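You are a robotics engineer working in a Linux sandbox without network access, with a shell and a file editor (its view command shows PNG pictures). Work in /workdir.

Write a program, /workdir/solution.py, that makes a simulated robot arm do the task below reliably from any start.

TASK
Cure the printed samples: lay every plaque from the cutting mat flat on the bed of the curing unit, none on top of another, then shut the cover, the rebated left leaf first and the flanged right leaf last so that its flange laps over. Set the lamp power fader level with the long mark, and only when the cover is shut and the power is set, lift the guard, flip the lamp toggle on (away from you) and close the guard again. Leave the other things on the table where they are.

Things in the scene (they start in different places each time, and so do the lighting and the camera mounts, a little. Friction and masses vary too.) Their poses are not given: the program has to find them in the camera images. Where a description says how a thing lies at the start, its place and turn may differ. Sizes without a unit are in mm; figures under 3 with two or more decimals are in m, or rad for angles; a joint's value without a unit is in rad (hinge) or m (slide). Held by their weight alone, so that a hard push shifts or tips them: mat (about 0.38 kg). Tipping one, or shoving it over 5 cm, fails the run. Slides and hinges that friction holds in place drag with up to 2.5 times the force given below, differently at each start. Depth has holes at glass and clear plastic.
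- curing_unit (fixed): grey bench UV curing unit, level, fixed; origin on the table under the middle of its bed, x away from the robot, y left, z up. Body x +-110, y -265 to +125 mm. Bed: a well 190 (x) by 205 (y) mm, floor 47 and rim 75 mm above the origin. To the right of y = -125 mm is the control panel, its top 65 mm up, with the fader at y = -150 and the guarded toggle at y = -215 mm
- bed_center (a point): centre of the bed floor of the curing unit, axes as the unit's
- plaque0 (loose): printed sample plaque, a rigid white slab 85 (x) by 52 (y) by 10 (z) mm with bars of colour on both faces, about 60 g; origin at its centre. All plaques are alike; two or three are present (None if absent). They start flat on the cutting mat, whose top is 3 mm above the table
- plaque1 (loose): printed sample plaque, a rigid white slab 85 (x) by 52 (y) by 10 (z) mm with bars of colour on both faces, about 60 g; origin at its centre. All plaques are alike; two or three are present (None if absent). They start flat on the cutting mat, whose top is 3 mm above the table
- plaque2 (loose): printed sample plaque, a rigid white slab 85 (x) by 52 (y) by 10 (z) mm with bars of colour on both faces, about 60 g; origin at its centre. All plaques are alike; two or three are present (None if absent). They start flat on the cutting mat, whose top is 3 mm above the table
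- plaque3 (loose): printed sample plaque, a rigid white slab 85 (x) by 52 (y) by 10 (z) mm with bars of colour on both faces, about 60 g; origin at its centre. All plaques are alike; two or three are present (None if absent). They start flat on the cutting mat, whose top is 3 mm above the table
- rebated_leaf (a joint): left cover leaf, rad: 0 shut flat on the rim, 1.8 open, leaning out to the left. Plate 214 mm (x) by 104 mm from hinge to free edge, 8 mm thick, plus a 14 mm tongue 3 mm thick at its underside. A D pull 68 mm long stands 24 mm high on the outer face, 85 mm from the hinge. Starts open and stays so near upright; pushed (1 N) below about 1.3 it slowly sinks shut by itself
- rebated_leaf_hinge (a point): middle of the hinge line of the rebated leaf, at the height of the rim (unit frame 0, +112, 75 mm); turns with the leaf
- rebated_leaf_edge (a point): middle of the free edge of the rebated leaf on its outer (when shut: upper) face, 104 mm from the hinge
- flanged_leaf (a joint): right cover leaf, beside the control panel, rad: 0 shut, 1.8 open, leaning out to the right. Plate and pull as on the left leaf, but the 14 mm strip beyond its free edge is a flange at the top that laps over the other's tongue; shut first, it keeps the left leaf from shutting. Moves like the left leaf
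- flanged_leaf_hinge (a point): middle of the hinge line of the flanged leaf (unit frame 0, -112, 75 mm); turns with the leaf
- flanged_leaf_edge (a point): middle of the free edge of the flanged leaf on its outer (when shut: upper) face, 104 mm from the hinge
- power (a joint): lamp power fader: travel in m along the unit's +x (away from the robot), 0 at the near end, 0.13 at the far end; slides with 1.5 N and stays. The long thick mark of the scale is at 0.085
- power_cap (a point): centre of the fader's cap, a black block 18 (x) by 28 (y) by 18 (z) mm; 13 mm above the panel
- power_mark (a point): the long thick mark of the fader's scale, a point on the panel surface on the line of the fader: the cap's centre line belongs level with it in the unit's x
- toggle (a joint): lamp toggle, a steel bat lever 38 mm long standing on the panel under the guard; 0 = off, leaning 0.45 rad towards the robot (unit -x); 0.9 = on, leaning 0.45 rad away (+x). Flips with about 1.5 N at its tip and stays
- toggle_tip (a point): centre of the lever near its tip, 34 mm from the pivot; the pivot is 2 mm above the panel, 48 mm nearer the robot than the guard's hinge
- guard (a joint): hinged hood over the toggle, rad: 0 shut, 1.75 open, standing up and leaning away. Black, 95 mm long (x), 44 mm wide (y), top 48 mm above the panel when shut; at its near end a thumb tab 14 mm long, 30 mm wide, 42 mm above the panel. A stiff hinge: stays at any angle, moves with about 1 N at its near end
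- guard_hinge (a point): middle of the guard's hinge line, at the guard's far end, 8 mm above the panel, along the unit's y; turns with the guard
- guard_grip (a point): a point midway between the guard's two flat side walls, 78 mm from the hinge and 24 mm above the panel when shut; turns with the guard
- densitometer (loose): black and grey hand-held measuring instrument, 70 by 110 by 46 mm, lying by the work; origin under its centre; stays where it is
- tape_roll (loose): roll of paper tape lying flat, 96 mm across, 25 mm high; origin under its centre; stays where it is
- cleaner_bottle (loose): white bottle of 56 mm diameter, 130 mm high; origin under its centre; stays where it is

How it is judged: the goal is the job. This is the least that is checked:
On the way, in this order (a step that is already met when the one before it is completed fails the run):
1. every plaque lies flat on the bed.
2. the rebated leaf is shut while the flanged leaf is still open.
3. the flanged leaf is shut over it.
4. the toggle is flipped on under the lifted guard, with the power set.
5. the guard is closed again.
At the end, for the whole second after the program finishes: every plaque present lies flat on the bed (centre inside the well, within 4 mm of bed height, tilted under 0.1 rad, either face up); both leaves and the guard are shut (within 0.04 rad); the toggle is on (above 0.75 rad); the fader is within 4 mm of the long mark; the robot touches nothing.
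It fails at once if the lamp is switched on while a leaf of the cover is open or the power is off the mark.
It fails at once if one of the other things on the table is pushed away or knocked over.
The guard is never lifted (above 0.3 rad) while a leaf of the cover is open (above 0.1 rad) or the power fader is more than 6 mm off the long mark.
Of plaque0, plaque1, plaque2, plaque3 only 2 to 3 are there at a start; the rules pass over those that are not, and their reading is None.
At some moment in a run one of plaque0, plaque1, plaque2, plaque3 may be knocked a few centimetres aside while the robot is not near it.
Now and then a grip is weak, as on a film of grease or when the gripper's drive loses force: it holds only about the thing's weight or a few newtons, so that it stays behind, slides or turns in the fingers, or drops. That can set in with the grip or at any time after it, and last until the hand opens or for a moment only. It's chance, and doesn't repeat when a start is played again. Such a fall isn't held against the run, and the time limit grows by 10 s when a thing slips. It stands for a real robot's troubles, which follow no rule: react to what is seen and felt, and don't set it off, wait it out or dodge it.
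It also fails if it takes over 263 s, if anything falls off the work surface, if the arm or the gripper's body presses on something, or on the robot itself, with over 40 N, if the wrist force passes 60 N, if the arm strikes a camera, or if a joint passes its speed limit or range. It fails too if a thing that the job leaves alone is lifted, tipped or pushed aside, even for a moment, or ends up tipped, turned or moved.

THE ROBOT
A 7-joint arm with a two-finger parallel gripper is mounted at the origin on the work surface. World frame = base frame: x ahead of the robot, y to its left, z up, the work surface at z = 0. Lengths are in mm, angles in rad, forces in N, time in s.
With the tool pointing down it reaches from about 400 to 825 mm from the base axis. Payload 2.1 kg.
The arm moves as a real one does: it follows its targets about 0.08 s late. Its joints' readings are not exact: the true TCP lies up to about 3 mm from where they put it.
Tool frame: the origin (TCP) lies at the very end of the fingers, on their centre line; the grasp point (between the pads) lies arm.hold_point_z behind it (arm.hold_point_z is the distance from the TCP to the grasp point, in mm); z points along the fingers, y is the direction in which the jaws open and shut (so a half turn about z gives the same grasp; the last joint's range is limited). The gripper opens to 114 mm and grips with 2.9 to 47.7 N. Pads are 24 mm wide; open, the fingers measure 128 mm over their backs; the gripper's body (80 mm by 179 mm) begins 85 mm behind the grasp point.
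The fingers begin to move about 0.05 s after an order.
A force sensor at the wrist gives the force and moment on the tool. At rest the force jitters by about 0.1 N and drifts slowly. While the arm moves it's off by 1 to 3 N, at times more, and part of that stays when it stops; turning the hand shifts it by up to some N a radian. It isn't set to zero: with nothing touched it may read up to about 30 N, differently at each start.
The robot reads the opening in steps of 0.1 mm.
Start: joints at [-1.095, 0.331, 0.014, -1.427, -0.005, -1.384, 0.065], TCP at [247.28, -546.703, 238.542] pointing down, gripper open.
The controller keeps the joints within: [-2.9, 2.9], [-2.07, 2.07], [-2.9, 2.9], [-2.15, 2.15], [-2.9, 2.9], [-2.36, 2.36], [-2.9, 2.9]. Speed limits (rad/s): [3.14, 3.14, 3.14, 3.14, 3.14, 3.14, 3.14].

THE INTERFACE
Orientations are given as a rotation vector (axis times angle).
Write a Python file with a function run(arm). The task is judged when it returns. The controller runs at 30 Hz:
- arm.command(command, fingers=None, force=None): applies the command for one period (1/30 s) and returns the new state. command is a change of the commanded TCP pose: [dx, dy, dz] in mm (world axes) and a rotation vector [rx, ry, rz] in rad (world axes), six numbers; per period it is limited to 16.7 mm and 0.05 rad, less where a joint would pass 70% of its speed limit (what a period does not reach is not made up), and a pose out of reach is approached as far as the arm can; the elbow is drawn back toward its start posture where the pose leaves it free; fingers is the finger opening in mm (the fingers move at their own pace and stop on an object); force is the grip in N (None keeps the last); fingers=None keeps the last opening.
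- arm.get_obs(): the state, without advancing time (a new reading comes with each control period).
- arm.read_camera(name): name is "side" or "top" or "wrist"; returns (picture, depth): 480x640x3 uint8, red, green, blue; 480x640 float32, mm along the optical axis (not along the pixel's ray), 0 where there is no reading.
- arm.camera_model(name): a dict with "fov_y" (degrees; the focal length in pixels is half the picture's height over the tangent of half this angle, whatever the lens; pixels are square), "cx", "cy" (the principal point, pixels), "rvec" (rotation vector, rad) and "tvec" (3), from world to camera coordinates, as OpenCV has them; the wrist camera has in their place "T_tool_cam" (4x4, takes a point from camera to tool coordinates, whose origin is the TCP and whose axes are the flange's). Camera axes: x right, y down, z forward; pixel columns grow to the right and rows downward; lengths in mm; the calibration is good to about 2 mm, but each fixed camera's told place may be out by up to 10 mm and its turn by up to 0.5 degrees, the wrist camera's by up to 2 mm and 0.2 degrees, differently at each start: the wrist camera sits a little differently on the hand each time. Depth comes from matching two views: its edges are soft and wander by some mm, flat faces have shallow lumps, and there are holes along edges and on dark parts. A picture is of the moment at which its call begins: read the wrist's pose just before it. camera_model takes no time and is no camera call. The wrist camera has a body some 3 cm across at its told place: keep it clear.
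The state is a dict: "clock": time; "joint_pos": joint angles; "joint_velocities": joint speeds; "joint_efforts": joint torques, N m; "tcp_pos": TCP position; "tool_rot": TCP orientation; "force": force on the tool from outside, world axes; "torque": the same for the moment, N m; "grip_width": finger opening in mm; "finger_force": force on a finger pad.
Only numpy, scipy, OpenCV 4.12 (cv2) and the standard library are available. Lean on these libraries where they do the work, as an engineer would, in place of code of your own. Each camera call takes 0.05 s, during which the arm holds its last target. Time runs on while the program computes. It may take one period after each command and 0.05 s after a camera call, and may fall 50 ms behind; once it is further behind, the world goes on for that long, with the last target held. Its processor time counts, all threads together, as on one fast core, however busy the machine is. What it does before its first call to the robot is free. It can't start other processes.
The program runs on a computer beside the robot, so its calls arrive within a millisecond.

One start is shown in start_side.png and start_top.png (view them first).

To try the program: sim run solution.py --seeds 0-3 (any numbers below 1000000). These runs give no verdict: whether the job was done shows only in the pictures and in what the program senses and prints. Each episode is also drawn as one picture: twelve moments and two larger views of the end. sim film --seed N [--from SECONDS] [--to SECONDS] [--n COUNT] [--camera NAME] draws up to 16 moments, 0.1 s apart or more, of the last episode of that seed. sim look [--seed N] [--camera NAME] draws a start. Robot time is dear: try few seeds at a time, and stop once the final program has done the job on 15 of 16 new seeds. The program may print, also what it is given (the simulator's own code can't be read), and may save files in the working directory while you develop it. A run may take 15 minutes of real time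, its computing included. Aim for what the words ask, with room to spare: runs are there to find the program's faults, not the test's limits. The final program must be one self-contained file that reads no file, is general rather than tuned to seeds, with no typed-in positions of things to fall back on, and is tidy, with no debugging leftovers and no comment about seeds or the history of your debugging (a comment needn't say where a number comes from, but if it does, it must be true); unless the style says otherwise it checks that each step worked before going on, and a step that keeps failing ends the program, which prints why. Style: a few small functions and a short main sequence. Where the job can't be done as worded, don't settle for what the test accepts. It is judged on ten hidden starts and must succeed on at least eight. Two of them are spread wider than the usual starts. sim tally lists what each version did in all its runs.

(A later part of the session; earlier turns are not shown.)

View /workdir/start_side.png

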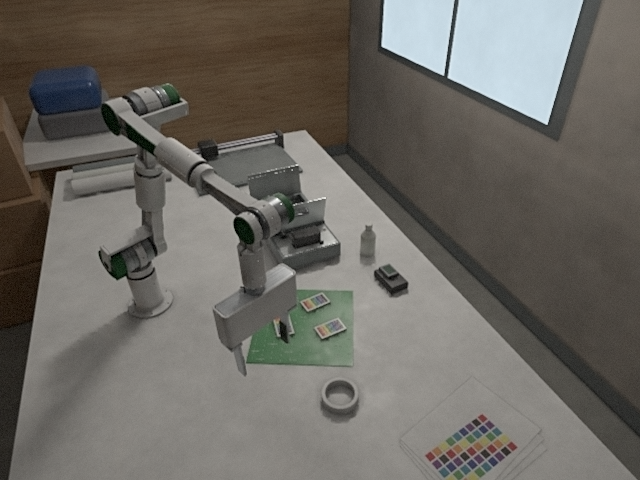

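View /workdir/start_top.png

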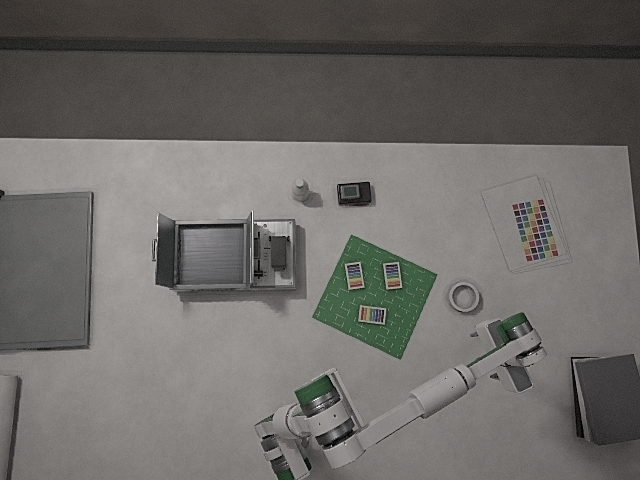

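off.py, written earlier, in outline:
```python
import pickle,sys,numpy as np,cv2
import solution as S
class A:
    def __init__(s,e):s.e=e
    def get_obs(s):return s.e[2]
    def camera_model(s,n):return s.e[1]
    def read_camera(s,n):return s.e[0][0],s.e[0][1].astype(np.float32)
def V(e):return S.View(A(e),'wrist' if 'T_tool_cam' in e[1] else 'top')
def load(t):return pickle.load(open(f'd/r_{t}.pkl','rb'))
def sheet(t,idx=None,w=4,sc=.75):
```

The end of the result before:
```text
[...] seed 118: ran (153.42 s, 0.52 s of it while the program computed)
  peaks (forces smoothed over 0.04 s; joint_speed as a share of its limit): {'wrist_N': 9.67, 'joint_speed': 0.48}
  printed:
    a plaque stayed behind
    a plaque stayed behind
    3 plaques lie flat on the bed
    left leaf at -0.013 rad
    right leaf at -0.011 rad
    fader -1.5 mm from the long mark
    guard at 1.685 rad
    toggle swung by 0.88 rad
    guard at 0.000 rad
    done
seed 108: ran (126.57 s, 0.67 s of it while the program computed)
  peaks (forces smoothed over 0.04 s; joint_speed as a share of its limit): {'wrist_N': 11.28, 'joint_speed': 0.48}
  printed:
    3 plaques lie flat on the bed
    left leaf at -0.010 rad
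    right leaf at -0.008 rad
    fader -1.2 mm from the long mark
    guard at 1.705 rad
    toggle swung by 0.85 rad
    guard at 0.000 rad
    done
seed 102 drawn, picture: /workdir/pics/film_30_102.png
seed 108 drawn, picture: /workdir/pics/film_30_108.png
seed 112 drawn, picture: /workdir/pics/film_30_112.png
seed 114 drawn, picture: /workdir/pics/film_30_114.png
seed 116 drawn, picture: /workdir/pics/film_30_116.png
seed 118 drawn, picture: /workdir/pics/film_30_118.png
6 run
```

```bash
cd /workdir; sim film --seed 118 --from 12 --to 87 --n 16 --camera wrist; sim film --seed 114 --from 12 --to 72 --n 16 --camera wrist; sim film --seed 112 --from 12 --to 57 --n 16 --camera wrist; python3 -c "
import cv2,glob,numpy as np
cv2.imwrite('m.png',np.hstack([cv2.resize(cv2.imread(glob.glob(f'pics/part_*_{s}.png')[0]),None,fx=.66,fy=.66,interpolation=3) for s in(118,114,112)]))"
```

View /workdir/m.png

```text
picture: /workdir/pics/part_7_118.png
picture: /workdir/pics/part_8_114.png
picture: /workdir/pics/part_9_112.png
```

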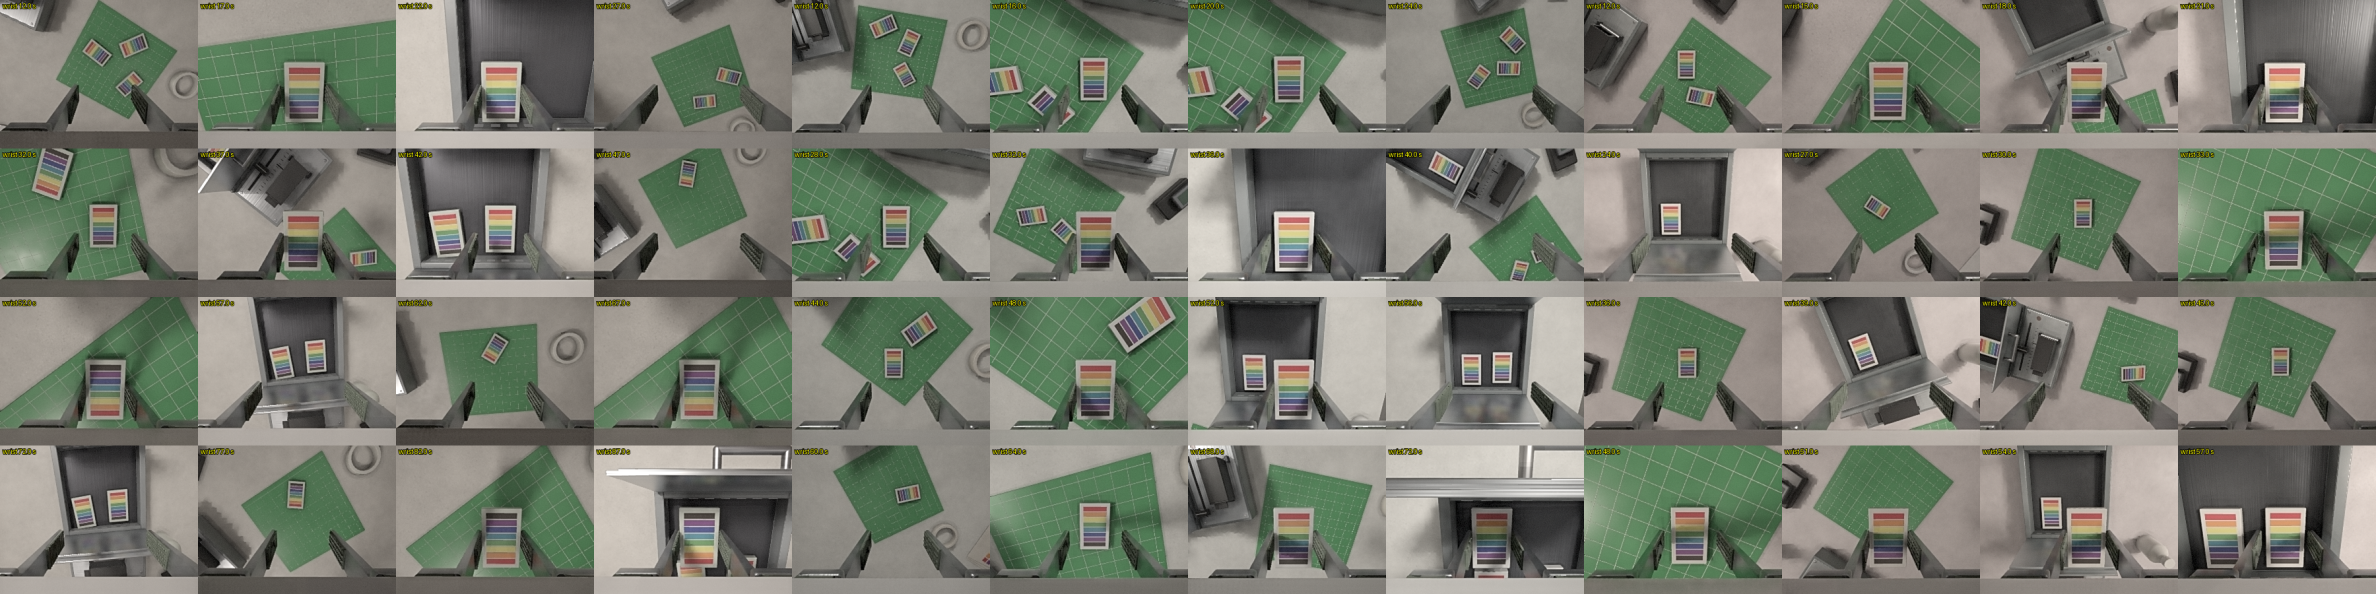

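```bash
cd /workdir; (sim film --seed 118 --from 51.2 --to 53.3 --n 8 --camera wrist;sim film --seed 118 --from 66.2 --to 68.3 --n 8 --camera wrist; sim film --seed 114 --from 17 --to 19.1 --n 8 --camera wrist; sim film --seed 112 --from 32.8 --to 34.9 --n 8 --camera wrist) | awk '{print $2}' > l.txt; python3 -c "
import cv2,numpy as np
i=[cv2.resize(cv2.imread(l.strip()),None,fx=.8,fy=.8,interpolation=3) for l in open('l.txt')]
cv2.imwrite('m.png',np.vstack([np.hstack(i[:2]),np.hstack(i[2:])]))"
```

View /workdir/m.png

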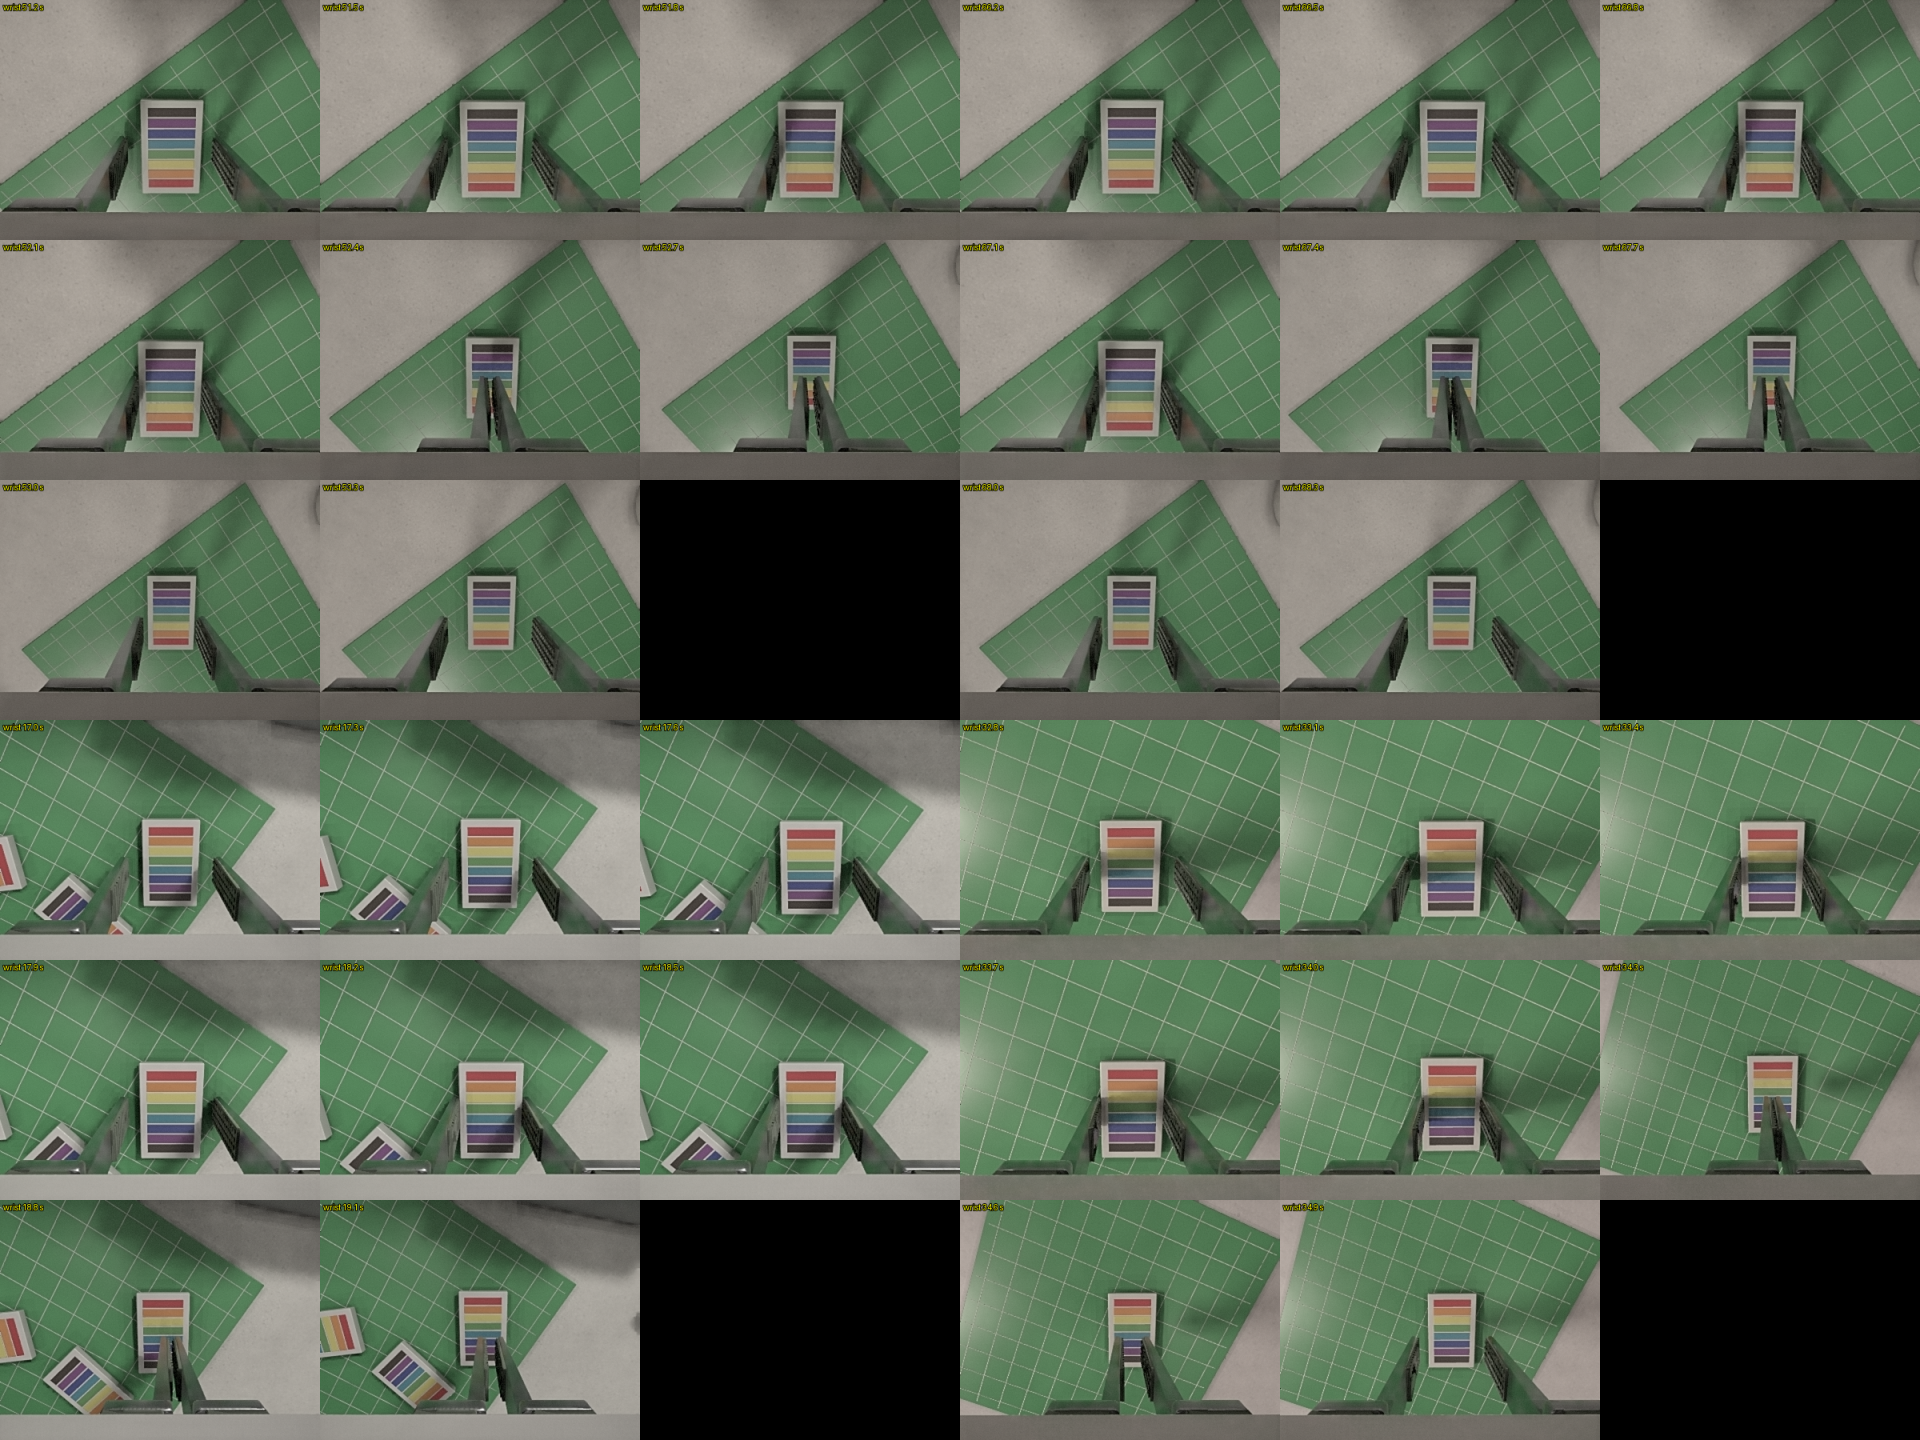

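```bash
cd /workdir; sim run solution.py --seeds 5000-5004 | tr -s ' \n' ' ' | sed 's/seed \([0-9]*\):/\n\1:/g; s/peaks ([^)]*)//g'
```

```text

5000: ran (128.82 s, 0.71 s of it while the program computed) : {'wrist_N': 7.92, 'joint_speed': 0.54} printed: 3 plaques lie flat on the bed left leaf at -0.011 rad right leaf at -0.010 rad fader -0.5 mm from the long mark guard at 1.665 rad toggle swung by 0.85 rad guard at 0.000 rad done 
5001: ran (150.44 s, 0.82 s of it while the program computed) : {'wrist_N': 14.23, 'joint_speed': 0.48} printed: a plaque stayed behind 3 plaques lie flat on the bed left leaf at -0.010 rad right leaf at -0.009 rad fader +0.2 mm from the long mark guard at 1.630 rad toggle swung by 0.84 rad guard at 0.000 rad done 
5002: ran (127.91 s, 0.54 s of it while the program computed) : {'wrist_N': 14.39, 'joint_speed': 0.48} printed: 3 plaques lie flat on the bed left leaf at -0.011 rad right leaf at -0.009 rad fader +0.0 mm from the long mark guard at 1.680 rad toggle swung by 0.85 rad guard at 0.000 rad done 
5003: ran (129.62 s, 0.47 s of it while the program computed) : {'wrist_N': 10.81, 'joint_speed': 0.49} printed: a plaque stayed behind 2 plaques lie flat on the bed left leaf at -0.009 rad right leaf at -0.006 rad fader -0.2 mm from the long mark guard at 1.670 rad toggle swung by 0.86 rad guard at 0.000 rad done 
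5004: ran (143.54 s, 0.84 s of it while the program computed) : {'wrist_N': 17.11, 'joint_speed': 0.48} printed: a plaque stayed behind 3 plaques lie flat on the bed left leaf at -0.010 rad right leaf at -0.009 rad fader -0.8 mm from the long mark guard at 1.570 rad toggle swung by 0.82 rad guard at 0.000 rad done seed 5000 drawn, picture: /workdir/pics/film_35_5000.png seed 5001 drawn, picture: /workdir/pics/film_35_5001.png seed 5002 drawn, picture: /workdir/pics/film_35_5002.png seed 5003 drawn, picture: /workdir/pics/film_35_5003.png seed 5004 drawn, picture: /workdir/pics/film_35_5004.png 5 run
```

```bash
cd /workdir; sim run solution.py --seeds 5005-5009 | tr -s ' \n' ' ' | sed 's/seed \([0-9]*\):/\n\1:/g; s/peaks ([^)]*)//g'; echo; sim tally
```

```text

5005: ran (110.21 s, 0.53 s of it while the program computed) : {'wrist_N': 8.74, 'joint_speed': 0.48} printed: 2 plaques lie flat on the bed left leaf at -0.011 rad right leaf at -0.011 rad fader -0.5 mm from the long mark guard at 1.615 rad toggle swung by 0.87 rad guard at 0.005 rad done 
5006: ran (116.22 s, 0.56 s of it while the program computed) : {'wrist_N': 17.16, 'joint_speed': 0.47} printed: 2 plaques lie flat on the bed left leaf at -0.010 rad right leaf at -0.007 rad fader -1.2 mm from the long mark guard at 1.605 rad toggle swung by 0.84 rad guard at 0.000 rad done 
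5007: ran (131.15 s, 0.63 s of it while the program computed) : {'wrist_N': 9.26, 'joint_speed': 0.47} printed: 3 plaques lie flat on the bed left leaf at -0.011 rad right leaf at -0.011 rad fader -0.2 mm from the long mark guard at 1.665 rad toggle swung by 0.86 rad guard at 0.000 rad done 
5008: ran (112.27 s, 0.47 s of it while the program computed) : {'wrist_N': 9.47, 'joint_speed': 0.48} printed: 2 plaques lie flat on the bed left leaf at -0.010 rad right leaf at -0.006 rad fader -0.5 mm from the long mark guard at 1.660 rad toggle swung by 0.85 rad guard at 0.000 rad done 
5009: ran (107.68 s, 0.63 s of it while the program computed) : {'wrist_N': 13.21, 'joint_speed': 0.48} printed: 2 plaques lie flat on the bed left leaf at -0.012 rad right leaf at -0.008 rad fader -0.2 mm from the long mark guard at 1.655 rad toggle swung by 0.86 rad guard at 0.000 rad done seed 5005 drawn, picture: /workdir/pics/film_40_5005.png seed 5006 drawn, picture: /workdir/pics/film_40_5006.png seed 5007 drawn, picture: /workdir/pics/film_40_5007.png seed 5008 drawn, picture: /workdir/pics/film_40_5008.png seed 5009 drawn, picture: /workdir/pics/film_40_5009.png 5 run 
version 1, e0.py: 1 runs, on seeds 0; peak wrist force 0 N, highest fall 0 mm, largest shift of a thing to be left alone 0 mm
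version 2, e1.py: 1 runs, on seeds 0; peak wrist force 2 N, highest fall 0 mm, largest shift of a thing to be left alone 0 mm
version 3, dev.py: 1 runs, on seeds 0; peak wrist force 33 N, highest fall 0 mm, largest shift of a thing to be left alone 0 mm
version 4, e2.py: 1 runs, on seeds 0; peak wrist force 1 N, highest fall 0 mm, largest shift of a thing to be left alone 0 mm
version 5, dev.py: 2 runs, on seeds 1-2; peak wrist force 14 N, highest fall 0 mm, largest shift of a thing to be left alone 0 mm
version 6, dev.py: 4 runs, on seeds 2-5; peak wrist force 17 N, highest fall 0 mm, largest shift of a thing to be left alone 0 mm
version 7, dev.py: 4 runs, on seeds 0-3; peak wrist force 11 N, highest fall 146 mm, largest shift of a thing to be left alone 0 mm
version 8, dev.py: 4 runs, on seeds 0,3-5; peak wrist force 40 N, highest fall 96 mm, largest shift of a thing to be left alone 0 mm
version 9, dev.py: 6 runs, on seeds 10-15; peak wrist force 15 N, highest fall 0 mm, largest shift of a thing to be left alone 1 mm
version 10, solution.py as it stands: 16 runs, on seeds 102,108,112,114,116,118,5000-5009; peak wrist force 17 N, highest fall 0 mm, largest shift of a thing to be left alone 1 mm
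```

```bash
cd /workdir; python3 -c "
import cv2,glob,numpy as np
f=sorted(glob.glob('pics/film_30_*')+glob.glob('pics/film_35_*')+glob.glob('pics/film_40_*'));o=[]
for p in f:
  im=cv2.imread(p)[675:];a=np.hstack([im[:340,:420],im[90:430,720:1160]]);a=cv2.resize(a,None,fx=.66,fy=.66,interpolation=3);cv2.putText(a,p.split('_')[-1][:-4],(5,215),0,.6,(0,0,255),2);o.append(a)
cv2.imwrite('m.png',np.vstack([np.hstack(o[i:i+4]) for i in range(0,16,4)]))"
python3 -c "
from off import *
import glob
from scipy.spatial import cKDTree
for p in sorted(glob.glob('d/r_*.pkl')):
  L=pickle.load(open(p,'rb'));T=np.array(L['trace']);top=V(L['views'][0]);u=S.find_unit(top);m=S.find_mat(top)
  P=np.vstack([V(e).cloud[::7] for e in L['views'][1:]]);q=u.local(P)
  P=P[(P[:,2]>20)&(P[:,2]<135)&~((abs(q[:,0])<135)&(q[:,1]>-290)&(q[:,1]<190))&(P[:,0]>200)]
  low=T[T[:,3]<135]
  d=cKDTree(P).query(low[:,1:4],k=10)[0][:,-1];hi=P[P[:,2]>95]
  b=cKDTree(hi[:,:2]).query(T[T[:,3]<45][:,1:3],k=10)[0][:,-1].min() if len(hi)>10 else None
  print(p,'TCP to other things',d.min().round(),'low TCP to bottle top',b and b.round())"
```

View /workdir/m.png

```text
d/r_102.25.pkl TCP to other things 106.0 low TCP to bottle top 446.0
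d/r_106.78.pkl TCP to other things 138.0 low TCP to bottle top None
d/r_67.96.pkl TCP to other things 150.0 low TCP to bottle top 295.0
d/r_69.46.pkl TCP to other things 159.0 low TCP to bottle top None
d/r_75.24.pkl TCP to other things 158.0 low TCP to bottle top 263.0
d/r_88.78.pkl TCP to other things 190.0 low TCP to bottle top 262.0
```

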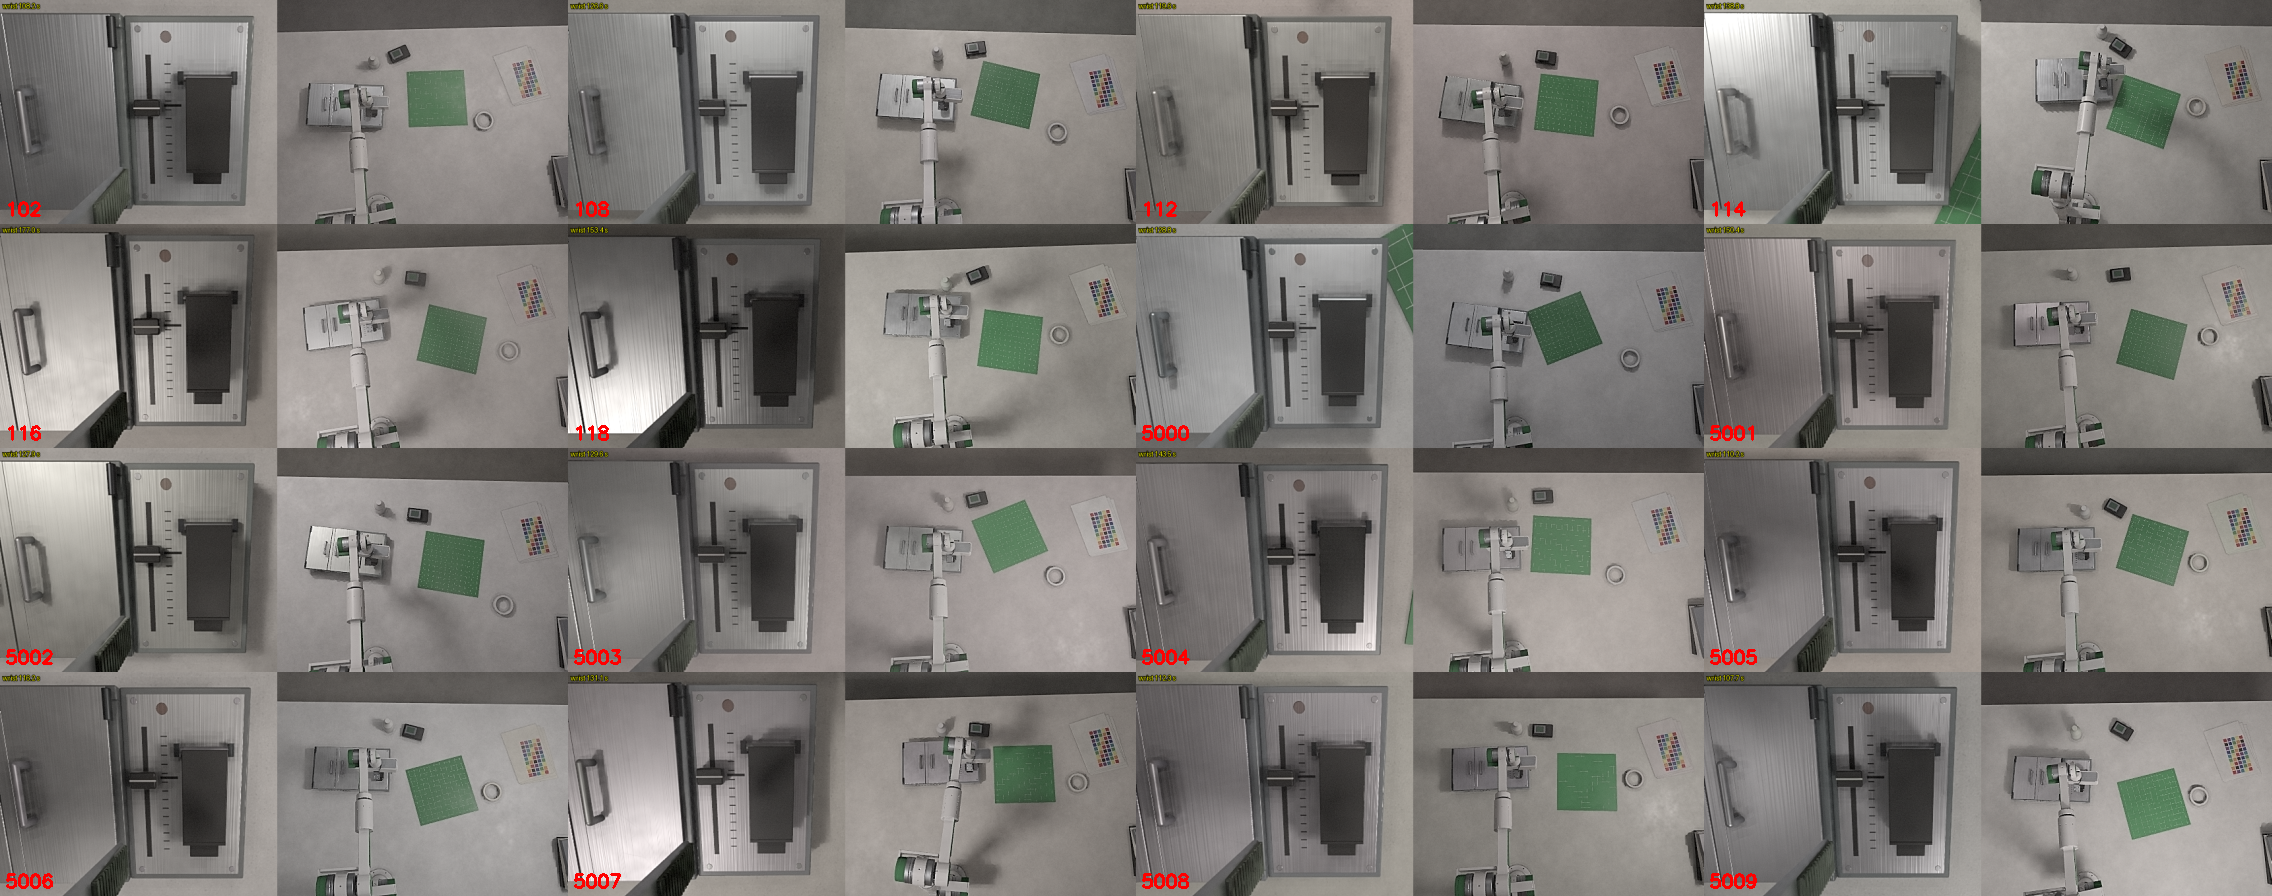

